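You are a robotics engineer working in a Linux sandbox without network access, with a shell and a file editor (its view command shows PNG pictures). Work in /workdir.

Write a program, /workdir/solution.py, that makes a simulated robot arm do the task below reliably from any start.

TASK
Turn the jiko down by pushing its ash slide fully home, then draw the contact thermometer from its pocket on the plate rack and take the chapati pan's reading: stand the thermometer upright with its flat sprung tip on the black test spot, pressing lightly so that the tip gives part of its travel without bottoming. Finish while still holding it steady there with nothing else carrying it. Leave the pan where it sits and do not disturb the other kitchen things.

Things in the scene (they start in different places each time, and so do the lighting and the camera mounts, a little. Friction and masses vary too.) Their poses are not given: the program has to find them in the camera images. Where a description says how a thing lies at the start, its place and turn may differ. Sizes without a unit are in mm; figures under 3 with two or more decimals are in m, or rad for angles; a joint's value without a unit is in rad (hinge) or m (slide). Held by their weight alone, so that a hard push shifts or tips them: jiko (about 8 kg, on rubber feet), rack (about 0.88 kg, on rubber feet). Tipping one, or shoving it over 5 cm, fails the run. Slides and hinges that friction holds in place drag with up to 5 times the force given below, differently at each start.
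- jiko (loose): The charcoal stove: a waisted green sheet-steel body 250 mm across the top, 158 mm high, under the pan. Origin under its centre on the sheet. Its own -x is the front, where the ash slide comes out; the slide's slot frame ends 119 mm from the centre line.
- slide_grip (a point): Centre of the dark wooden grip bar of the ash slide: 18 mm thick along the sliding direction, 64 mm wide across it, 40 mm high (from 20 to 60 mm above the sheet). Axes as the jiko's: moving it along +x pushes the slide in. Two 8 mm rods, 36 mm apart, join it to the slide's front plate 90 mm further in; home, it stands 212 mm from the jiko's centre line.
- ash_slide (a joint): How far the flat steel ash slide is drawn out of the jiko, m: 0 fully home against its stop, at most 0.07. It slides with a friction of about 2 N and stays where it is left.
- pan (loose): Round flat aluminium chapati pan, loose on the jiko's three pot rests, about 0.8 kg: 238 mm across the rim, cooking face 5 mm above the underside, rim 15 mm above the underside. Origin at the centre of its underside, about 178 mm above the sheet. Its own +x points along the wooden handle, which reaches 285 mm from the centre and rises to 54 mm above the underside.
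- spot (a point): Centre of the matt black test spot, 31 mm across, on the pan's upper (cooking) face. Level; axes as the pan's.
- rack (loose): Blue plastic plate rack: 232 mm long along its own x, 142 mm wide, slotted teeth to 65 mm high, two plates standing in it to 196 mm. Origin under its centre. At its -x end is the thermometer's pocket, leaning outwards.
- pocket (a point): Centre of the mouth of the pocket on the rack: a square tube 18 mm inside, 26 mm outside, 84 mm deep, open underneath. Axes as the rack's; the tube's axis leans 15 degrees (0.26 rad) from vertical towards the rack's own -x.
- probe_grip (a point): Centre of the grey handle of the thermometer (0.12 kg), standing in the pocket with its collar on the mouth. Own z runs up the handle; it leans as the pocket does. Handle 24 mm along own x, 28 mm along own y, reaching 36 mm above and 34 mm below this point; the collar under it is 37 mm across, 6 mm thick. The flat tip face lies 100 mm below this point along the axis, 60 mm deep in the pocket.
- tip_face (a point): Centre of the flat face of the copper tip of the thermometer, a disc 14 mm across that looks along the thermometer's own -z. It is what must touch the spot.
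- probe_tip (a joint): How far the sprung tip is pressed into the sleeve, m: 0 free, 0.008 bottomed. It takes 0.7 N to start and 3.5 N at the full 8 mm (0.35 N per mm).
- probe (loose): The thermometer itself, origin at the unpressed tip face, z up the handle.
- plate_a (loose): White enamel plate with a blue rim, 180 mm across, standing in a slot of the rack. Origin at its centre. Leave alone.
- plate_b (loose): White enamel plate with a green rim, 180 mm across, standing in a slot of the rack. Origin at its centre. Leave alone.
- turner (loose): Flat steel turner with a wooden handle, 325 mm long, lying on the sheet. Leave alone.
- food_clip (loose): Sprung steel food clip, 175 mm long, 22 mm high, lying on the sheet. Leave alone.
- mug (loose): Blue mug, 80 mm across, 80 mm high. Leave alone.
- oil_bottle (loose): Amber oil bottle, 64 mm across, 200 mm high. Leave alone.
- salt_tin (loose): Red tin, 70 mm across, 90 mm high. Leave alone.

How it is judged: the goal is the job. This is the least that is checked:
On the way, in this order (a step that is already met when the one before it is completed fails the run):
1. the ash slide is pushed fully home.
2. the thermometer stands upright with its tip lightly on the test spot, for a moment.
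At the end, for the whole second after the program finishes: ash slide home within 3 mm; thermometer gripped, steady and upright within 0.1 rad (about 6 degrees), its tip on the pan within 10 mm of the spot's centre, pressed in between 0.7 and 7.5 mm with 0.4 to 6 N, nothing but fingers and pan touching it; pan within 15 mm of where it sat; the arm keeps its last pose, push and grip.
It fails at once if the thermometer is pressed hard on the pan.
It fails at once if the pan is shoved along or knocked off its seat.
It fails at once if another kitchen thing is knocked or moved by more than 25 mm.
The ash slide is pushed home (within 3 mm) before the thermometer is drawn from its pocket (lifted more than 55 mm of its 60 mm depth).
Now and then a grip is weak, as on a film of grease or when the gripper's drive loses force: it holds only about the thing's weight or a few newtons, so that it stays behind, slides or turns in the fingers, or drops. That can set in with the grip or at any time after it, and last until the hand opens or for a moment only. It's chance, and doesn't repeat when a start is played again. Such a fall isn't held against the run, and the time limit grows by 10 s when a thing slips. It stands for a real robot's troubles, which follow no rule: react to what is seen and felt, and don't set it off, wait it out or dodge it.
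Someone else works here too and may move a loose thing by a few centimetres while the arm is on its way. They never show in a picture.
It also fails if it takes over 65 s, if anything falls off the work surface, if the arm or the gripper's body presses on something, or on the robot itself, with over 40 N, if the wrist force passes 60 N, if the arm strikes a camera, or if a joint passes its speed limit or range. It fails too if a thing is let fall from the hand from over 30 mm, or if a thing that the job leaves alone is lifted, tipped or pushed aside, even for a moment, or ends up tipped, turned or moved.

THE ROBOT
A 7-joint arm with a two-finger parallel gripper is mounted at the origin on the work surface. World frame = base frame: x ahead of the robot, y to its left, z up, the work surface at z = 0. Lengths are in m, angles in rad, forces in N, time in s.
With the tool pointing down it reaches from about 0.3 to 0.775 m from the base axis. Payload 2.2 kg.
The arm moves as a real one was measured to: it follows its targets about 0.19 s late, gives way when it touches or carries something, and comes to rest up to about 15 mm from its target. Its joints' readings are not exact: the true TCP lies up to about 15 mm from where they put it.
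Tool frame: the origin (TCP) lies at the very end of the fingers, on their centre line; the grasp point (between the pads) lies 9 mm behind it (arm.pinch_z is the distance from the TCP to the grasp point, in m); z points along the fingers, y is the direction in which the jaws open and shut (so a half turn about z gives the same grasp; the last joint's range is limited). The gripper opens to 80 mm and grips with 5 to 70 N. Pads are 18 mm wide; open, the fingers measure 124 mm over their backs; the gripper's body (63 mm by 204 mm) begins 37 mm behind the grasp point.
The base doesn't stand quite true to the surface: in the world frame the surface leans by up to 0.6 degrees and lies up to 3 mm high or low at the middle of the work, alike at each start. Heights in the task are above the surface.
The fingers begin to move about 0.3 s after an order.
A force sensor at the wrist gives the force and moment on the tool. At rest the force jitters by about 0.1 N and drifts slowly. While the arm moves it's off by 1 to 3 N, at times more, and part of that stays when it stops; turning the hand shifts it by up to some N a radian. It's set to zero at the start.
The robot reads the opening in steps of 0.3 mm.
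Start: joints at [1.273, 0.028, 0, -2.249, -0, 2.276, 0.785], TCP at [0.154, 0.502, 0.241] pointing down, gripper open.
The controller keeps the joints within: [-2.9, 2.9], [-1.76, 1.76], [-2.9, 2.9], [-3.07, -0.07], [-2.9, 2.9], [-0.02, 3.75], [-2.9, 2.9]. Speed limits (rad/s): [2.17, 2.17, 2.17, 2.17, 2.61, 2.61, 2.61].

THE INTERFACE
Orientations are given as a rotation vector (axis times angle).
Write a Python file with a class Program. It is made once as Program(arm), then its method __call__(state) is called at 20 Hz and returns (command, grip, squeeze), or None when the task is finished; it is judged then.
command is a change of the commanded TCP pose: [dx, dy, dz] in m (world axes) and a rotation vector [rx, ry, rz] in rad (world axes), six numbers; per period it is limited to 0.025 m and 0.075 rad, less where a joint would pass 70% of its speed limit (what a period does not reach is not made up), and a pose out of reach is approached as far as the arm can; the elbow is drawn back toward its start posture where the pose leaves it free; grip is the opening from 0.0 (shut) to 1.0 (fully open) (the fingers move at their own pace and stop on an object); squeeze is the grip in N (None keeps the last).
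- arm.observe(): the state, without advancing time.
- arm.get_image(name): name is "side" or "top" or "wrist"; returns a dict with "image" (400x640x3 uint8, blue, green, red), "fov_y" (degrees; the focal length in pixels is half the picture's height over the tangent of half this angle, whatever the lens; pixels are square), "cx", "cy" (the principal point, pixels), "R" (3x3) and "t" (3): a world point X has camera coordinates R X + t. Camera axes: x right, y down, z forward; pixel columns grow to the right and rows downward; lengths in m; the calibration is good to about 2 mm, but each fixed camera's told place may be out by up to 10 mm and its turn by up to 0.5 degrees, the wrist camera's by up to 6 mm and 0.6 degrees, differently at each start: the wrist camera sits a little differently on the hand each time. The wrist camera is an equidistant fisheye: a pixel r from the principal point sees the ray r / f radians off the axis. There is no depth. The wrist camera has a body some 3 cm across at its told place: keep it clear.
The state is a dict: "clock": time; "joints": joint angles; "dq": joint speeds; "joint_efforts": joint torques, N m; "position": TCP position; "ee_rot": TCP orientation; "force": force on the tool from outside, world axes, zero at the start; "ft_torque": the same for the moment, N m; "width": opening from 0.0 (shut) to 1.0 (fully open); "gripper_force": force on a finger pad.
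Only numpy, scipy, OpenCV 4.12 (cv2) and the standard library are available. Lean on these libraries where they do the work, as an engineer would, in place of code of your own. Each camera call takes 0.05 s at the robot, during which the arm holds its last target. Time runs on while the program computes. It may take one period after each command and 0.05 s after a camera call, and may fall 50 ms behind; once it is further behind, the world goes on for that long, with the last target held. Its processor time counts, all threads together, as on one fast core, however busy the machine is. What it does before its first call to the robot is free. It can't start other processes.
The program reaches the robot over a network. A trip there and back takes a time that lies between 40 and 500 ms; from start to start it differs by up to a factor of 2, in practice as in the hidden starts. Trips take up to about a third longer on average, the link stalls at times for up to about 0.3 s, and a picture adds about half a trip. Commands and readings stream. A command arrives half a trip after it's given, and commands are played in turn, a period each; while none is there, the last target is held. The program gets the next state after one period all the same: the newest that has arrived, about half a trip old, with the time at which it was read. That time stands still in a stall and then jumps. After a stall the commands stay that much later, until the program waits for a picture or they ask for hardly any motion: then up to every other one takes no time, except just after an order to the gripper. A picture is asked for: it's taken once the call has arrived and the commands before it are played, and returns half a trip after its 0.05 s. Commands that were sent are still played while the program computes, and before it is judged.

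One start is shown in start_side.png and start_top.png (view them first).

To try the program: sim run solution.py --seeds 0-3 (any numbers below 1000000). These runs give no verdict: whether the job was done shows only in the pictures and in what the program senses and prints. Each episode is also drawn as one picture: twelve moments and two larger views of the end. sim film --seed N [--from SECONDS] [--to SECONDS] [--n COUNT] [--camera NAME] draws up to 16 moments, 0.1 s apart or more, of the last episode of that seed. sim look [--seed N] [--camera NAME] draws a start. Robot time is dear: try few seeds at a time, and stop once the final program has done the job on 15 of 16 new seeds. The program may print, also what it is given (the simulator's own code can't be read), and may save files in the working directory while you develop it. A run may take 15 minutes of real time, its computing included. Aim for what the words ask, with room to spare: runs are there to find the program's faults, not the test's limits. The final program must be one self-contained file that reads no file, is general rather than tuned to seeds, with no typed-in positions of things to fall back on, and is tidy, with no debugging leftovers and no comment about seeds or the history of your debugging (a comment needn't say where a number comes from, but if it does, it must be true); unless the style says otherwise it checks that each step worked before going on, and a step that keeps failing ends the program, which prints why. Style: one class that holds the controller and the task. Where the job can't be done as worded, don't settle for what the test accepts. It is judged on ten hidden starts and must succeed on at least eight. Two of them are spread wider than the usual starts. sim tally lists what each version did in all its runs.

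View /workdir/start_side.png

View /workdir/start_top.png

```bash
cd /workdir; ls -la; sim --help; sim run --help; sim look --help; sim film --help; nproc; python3 -c "import matplotlib; print(matplotlib.__version__)"
```

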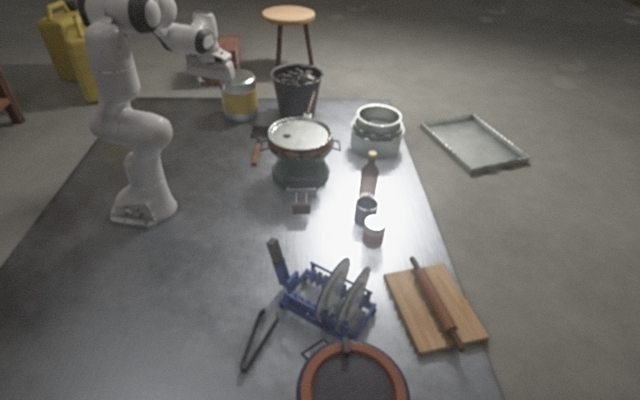

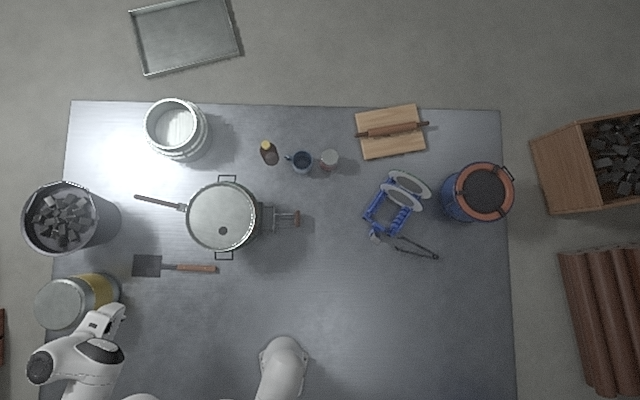

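```text
total 676
drwxr-xr-x  3 agent agent   4096 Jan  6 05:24 .
drwxr-xr-x 23 root  root    4096 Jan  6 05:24 ..
drwxr-xr-x  2 agent agent   4096 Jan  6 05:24 pics
-rw-r--r--  1 agent agent 325663 Jan  1  1970 start_side.png
-rw-r--r--  1 agent agent 351314 Jan  1  1970 start_top.png
usage: sim [-h] {run,look,film,tally} ...

positional arguments:
  {run,look,film,tally}

options:
  -h, --help            show this help message and exit
usage: sim run [-h] [--seeds SEEDS] [--film] program

positional arguments:
  program

options:
  -h, --help     show this help message and exit
  --seeds SEEDS
  --film
usage: sim look [-h] [--seed SEED] [--camera CAMERA]

options:
  -h, --help       show this help message and exit
  --seed SEED
  --camera CAMERA
usage: sim film [-h] [--seed SEED] [--from START] [--to STOP] [--n N]
                [--camera CAMERA]

options:
  -h, --help       show this help message and exit
  --seed SEED
  --from START
  --to STOP
  --n N
  --camera CAMERA
4
Traceback (most recent call last):
  File "<string>", line 1, in <module>
    import matplotlib; print(matplotlib.__version__)
    ^^^^^^^^^^^^^^^^^
ModuleNotFoundError: No module named 'matplotlib'
```

```bash
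cd /workdir; for s in 1 2 3 4 5 6; do sim look --seed $s --camera top; done; sim look --seed 0 --camera wrist; sim look --seed 1;  ls pics; sim tally
```

```text
picture: /workdir/pics/look_1.png
picture: /workdir/pics/look_2.png
picture: /workdir/pics/look_3.png
picture: /workdir/pics/look_4.png
picture: /workdir/pics/look_5.png
picture: /workdir/pics/look_6.png
picture: /workdir/pics/look_7.png
picture: /workdir/pics/look_8.png
look_1.png
look_2.png
look_3.png
look_4.png
look_5.png
look_6.png
look_7.png
look_8.png
no runs yet
```

```bash
cd /workdir; python3 -c "
import cv2,numpy as np
I=[cv2.imread(f'pics/look_{i}.png') for i in range(1,9)]
print([i.shape for i in I])
I=[cv2.resize(i,(640,400)) for i in I]
cv2.imwrite('m.png',np.vstack([np.hstack(I[k:k+2]) for k in (0,2,4,6)]))"
```

View /workdir/m.png

```text
[(400, 640, 3), (400, 640, 3), (400, 640, 3), (400, 640, 3), (400, 640, 3), (400, 640, 3), (400, 640, 3), (400, 640, 3)]
```

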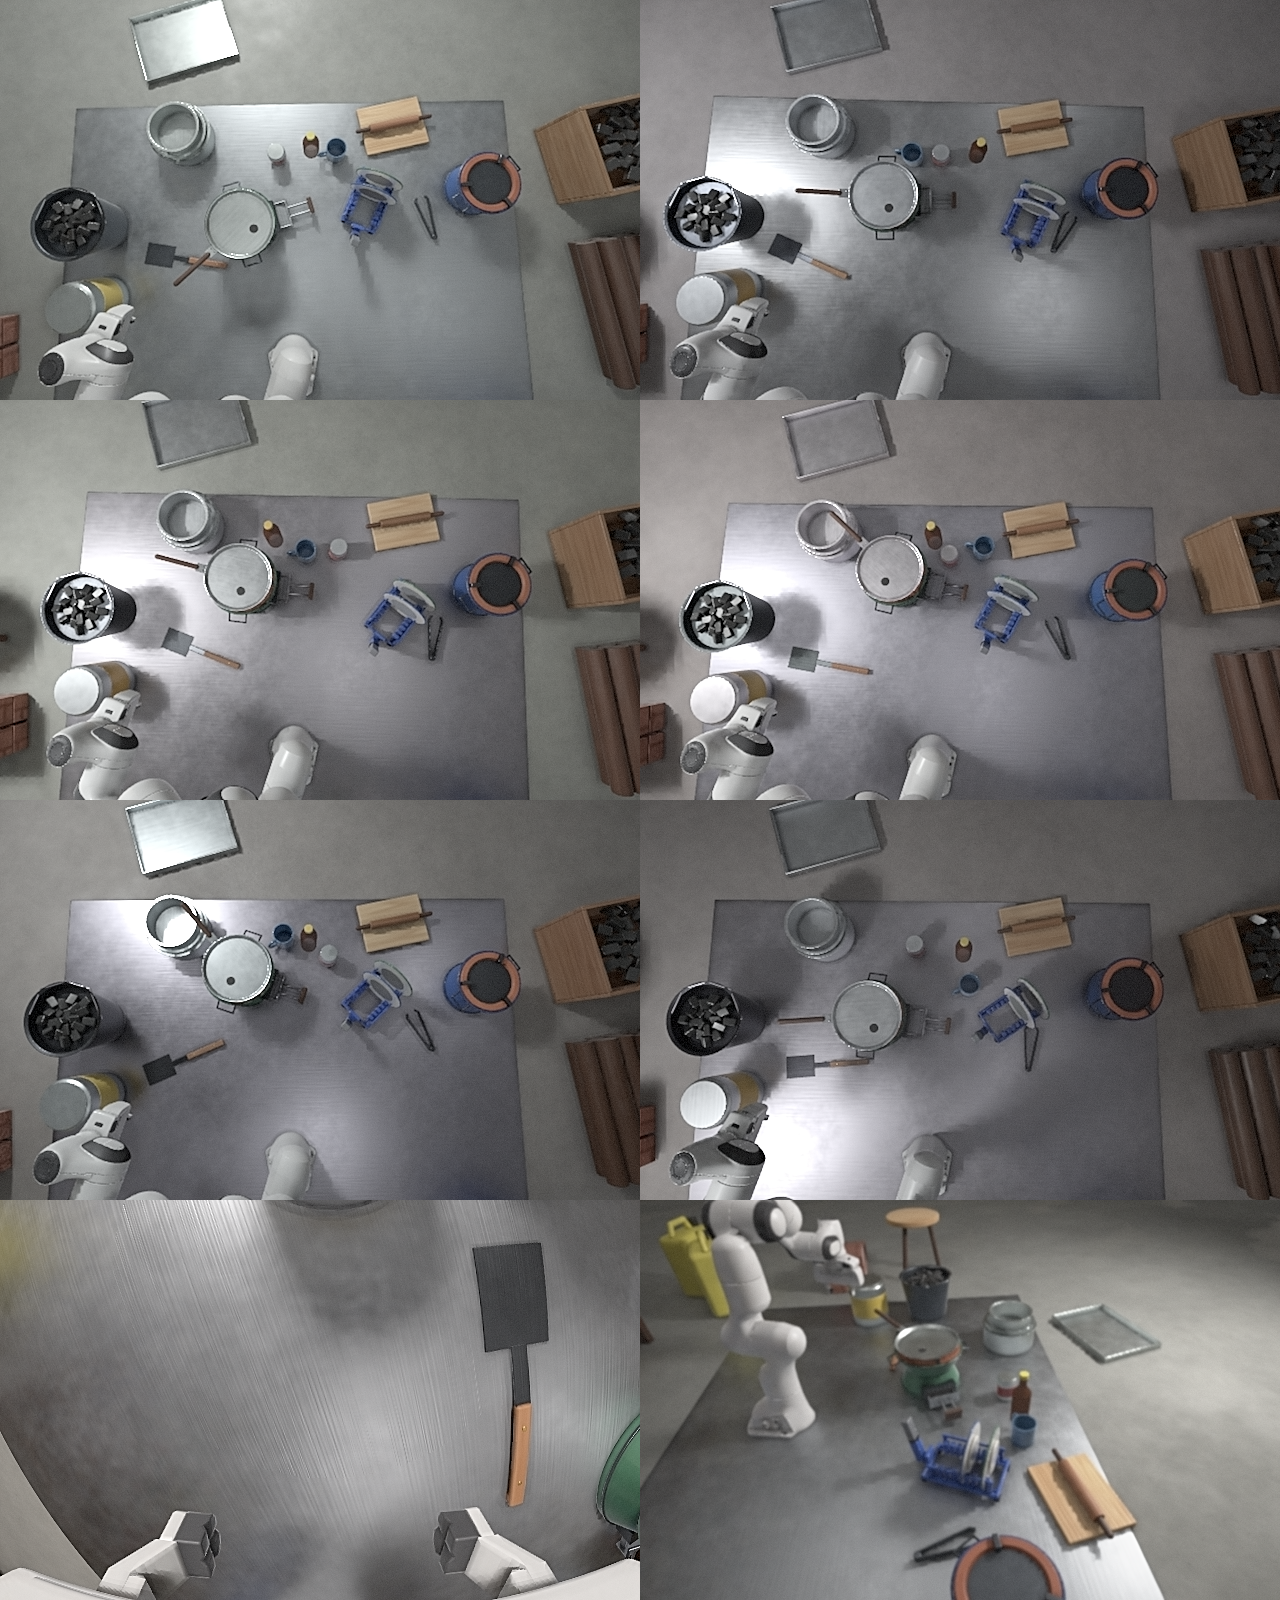

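```bash
cd /workdir; mkdir -p d; cat > cap.py <<'E'
import numpy as np, pickle, time, glob
class Program:
    def __init__(s, arm):
        s.arm=arm
    def __call__(s, st):
        print(st, s.arm.pinch_z, [a for a in dir(s.arm) if a[0]!='_'])
        D={n:s.arm.get_image(n) for n in ('top','side','wrist')}
        D['st']=s.arm.observe()
        for n in ('top','side','wrist'): print(n,{k:v for k,v in D[n].items() if k!='image'}, -np.array(D[n]['R']).T@D[n]['t'])
        print(D['st']['clock'])
        pickle.dump(D,open('d/start_%d.pkl'%len(glob.glob('d/start_*')),'wb'))
        return None
E
sim run cap.py --seeds 0; ls d pics
```

```text
seed 0: ran (1.79 s)
  peaks (forces smoothed over 0.04 s; joint_speed as a share of its limit): {'wrist_N': 0.04, 'joint_speed': 0.0}
  printed:
    {'clock': 0.0, 'joints': array([ 1.27289677e+00,  2.66150898e-02, -1.30287457e-03, -2.24813725e+00,
           -1.88227541e-07,  2.27646402e+00,  7.85406309e-01]), 'dq': array([-0.00283124, -0.00075499, -0.0022545 ,  0.00063677,  0.00158382,
            0.00406265,  0.00017422]), 'joint_efforts': array([  0.27690406, -28.85485635,   0.37970879,  20.67497236,
             0.46421731,   2.20373861,  -0.0553508 ]), 'position': array([0.15486016, 0.50202876, 0.24199276]), 'ee_rot': array([-2.52693359e+00, -1.86493879e+00, -2.19513220e-03]), 'force': array([0., 0., 0.]), 'ft_torque': array([-0.00190081, -0.00122952, -0.00285913]), 'gripper_force': 0.0, 'width': 0.9994285714285716} 0.0088 ['PlanningError', 'get_image', 'observe', 'pinch_z']
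    top {'fov_y': 63.968641964521005, 'cx': 314.97672827609404, 'cy': 200.07888197574704, 'R': array([[-0.01018864, -0.99994036,  0.00393388],
           [-0.99290368,  0.00965063, -0.11852909],
           [ 0.11848406, -0.00511361, -0.99294279]]), 't': array([-0.0956096 ,  0.58509225,  1.20170839])} [ 0.43758283 -0.09510534  1.26295425]
    side {'fov_y': 54.18991593881138, 'cx': 314.34421630984946, 'cy': 195.89014121160793, 'R': array([[ 0.99797227, -0.06321873,  0.00739827],
           [-0.03424442, -0.63125728, -0.77481712],
           [ 0.05365317,  0.77299265, -0.63214215]]), 't': array([-0.57580259,  0.0560851 ,  1.39434513])} [ 0.50174459 -1.07881592  0.92913997]
    wrist {'fov_y': 60.81949517585723, 'cx': 319.7810570051932, 'cy': 202.03884416593456, 'R': array([[ 9.55833658e-01, -2.93908093e-01, -2.25734511e-04],
           [-2.72607876e-01, -8.86848663e-01,  3.73074249e-01],
           [-1.09849733e-01, -3.56535387e-01, -9.27801463e-01]]), 't': array([0.00064742, 0.43840756, 0.53641779])} [0.17781988 0.58024336 0.33413079]
    0.45
1 run
d:
start_0.pkl

pics:
look_1.png
look_2.png
look_3.png
look_4.png
look_5.png
look_6.png
look_7.png
look_8.png
```

```bash
cd /workdir; mkdir -p L; for s in $(seq 0 29); do f=$(sim look --seed $s --camera top | cut -d' ' -f2); mv $f L/top_$s.png; done; python3 -c "
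import cv2,numpy as np
I=[cv2.resize(cv2.imread(f'L/top_{i}.png')[90:300,140:480],None,fx=1.4,fy=1.4,interpolation=cv2.INTER_CUBIC) for i in range(6,30)]
cv2.imwrite('m.png',np.vstack([np.hstack(I[k:k+4]) for k in range(0,24,4)]))"
```

View /workdir/m.png

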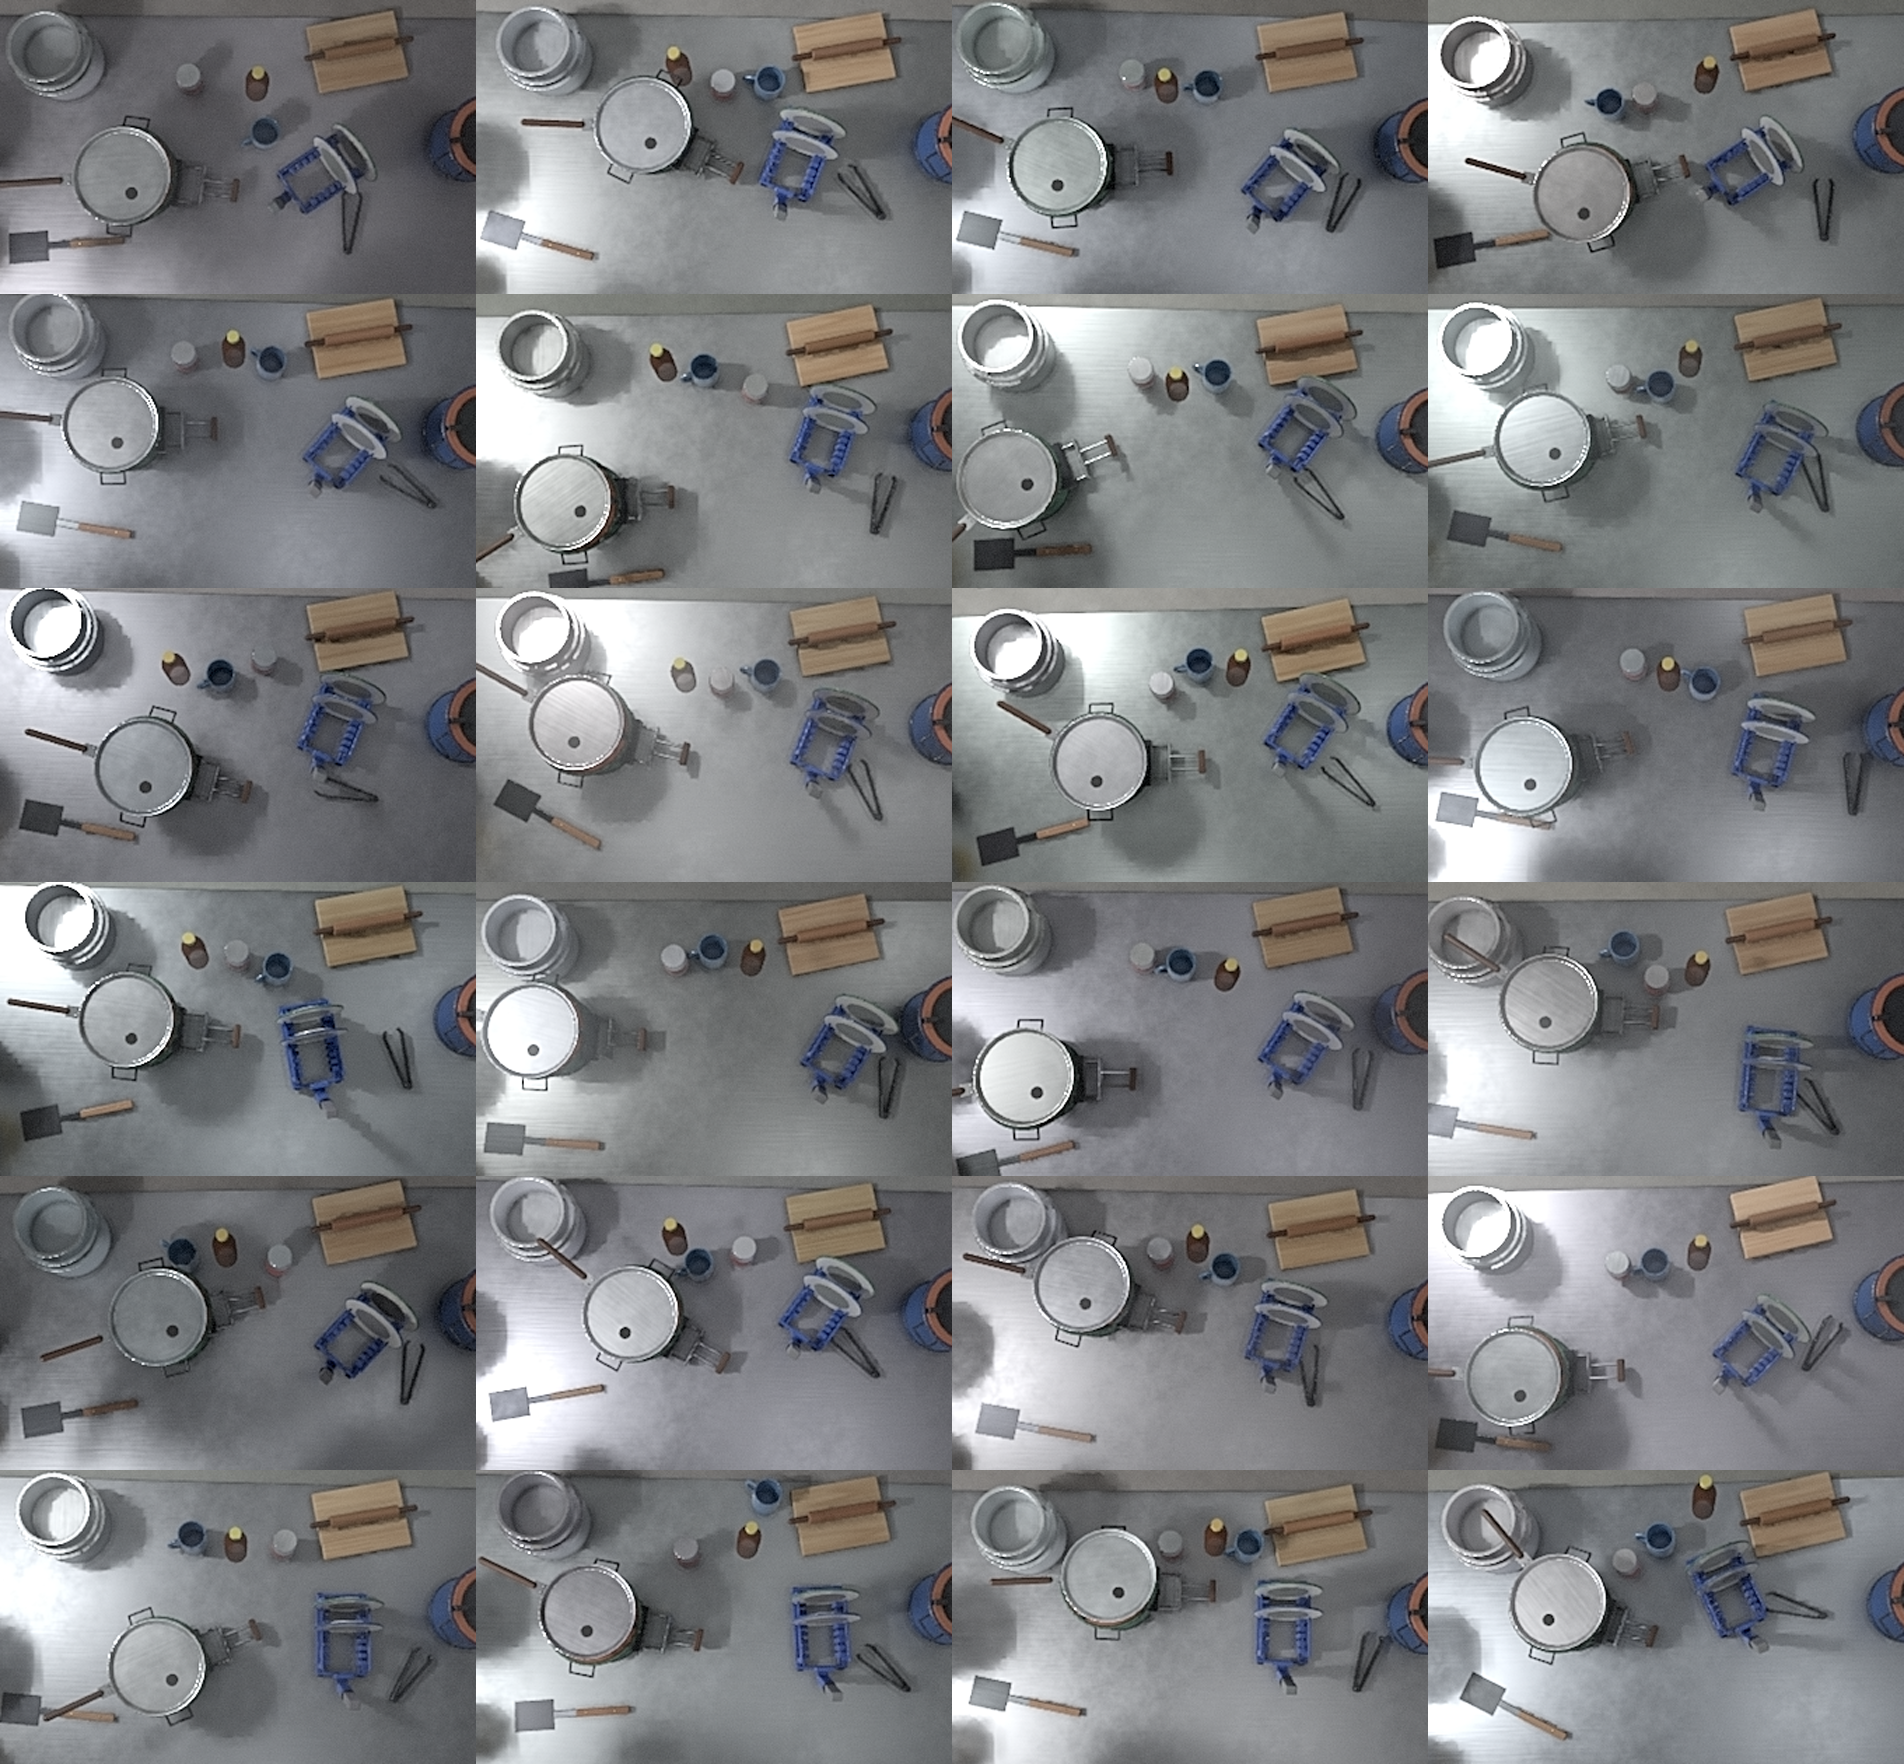

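```bash
cd /workdir; cat > ex.py <<'E'
import numpy as np, pickle
from scipy.spatial.transform import Rotation as Ro
def down(yaw,tilt=0):
    return Ro.from_euler('z',yaw)*Ro.from_euler('x',np.pi)*Ro.from_euler('y',tilt)
class Program:
    def __init__(s, arm):
        s.arm=arm; s.g=None; s.log=[]; s.im=[]; s.grip=1.
    def __call__(s, st):
        s.st=st
        if s.g is None:
            s.p=st['position'].copy(); s.R=Ro.from_rotvec(st['ee_rot']); s.g=s.task()
        c=next(s.g,None)
        s.log.append((st,s.p.copy(),s.R.as_rotvec()))
        if c is None:
            pickle.dump((s.log,s.im),open('d/ex.pkl','wb')); return None
        return c,s.grip,20
    def move(s,p,R,T):
        p0,R0=s.p.copy(),s.R; w=(R*R0.inv()).as_rotvec(); n=int(T*20)
        for i in range(1,n+1):
            u=i/n; u=u*u*(3-2*u)
            q=p0+(np.array(p)-p0)*u; Q=Ro.from_rotvec(w*u)*R0
            c=np.r_[q-s.p,(Q*s.R.inv()).as_rotvec()]; s.p,s.R=q,Q
            yield c
    def wait(s,T):
        for i in range(int(T*20)): yield np.zeros(6)
    def snap(s,*ns):
        for n in ns:
            d=s.arm.get_image(n); d['st']=s.arm.observe(); d['name']=n; s.im.append(d)
    def task(s):
        s.snap('top','side','wrist')
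        yield from s.move([.3,.4,.36],down(.7),1.2)
        yield from s.move([.47,.2,.36],down(0),1.5); yield from s.wait(1); s.snap('wrist')
        yield from s.move([.52,-.05,.27],down(0),1.5); yield from s.wait(1); s.snap('wrist')
        s.grip=0
        yield from s.move([.55,-.07,.15],down(-1.57),1.5); yield from s.wait(1); s.snap('wrist','top','side')
        s.grip=1
        yield from s.move([.52,-.1,.3],down(-.6),1.5)
        yield from s.move([.45,-.28,.26],down(-.6,.26),1.5); yield from s.wait(1); s.snap('wrist')
        yield from s.move([.465,-.29,.21],down(-.6,.26),1.0); yield from s.wait(1); s.snap('wrist','top','side')
        for k in range(6):
            yield from s.move(s.p+[0,0,.001],s.R,.1); yield from s.wait(.5)
        for k in range(6):
            yield from s.move(s.p+[0,0,-.001],s.R,.1); yield from s.wait(.5)
E
python3 -c "
import pickle,numpy as np
D=pickle.load(open('d/start_0.pkl','rb'))['top']
f=200/np.tan(np.radians(D['fov_y'])/2);C=-D['R'].T@D['t']
for u,v,z in [(222,230,.183),(297,218,.06),(375,238,.16),(375,228,.09),(405,190,.1)]:
    r=D['R'].T@[(u-D['cx'])/f,(v-D['cy'])/f,1];print(C+r*(z-C[2])/r[2])"
```

```text
[0.46839473 0.21226815 0.183     ]
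[ 0.51398041 -0.03307511  0.06      ]
[ 0.43649567 -0.30487869  0.16      ]
[ 0.47269525 -0.31936826  0.09      ]
[ 0.61043886 -0.43229412  0.1       ]
```

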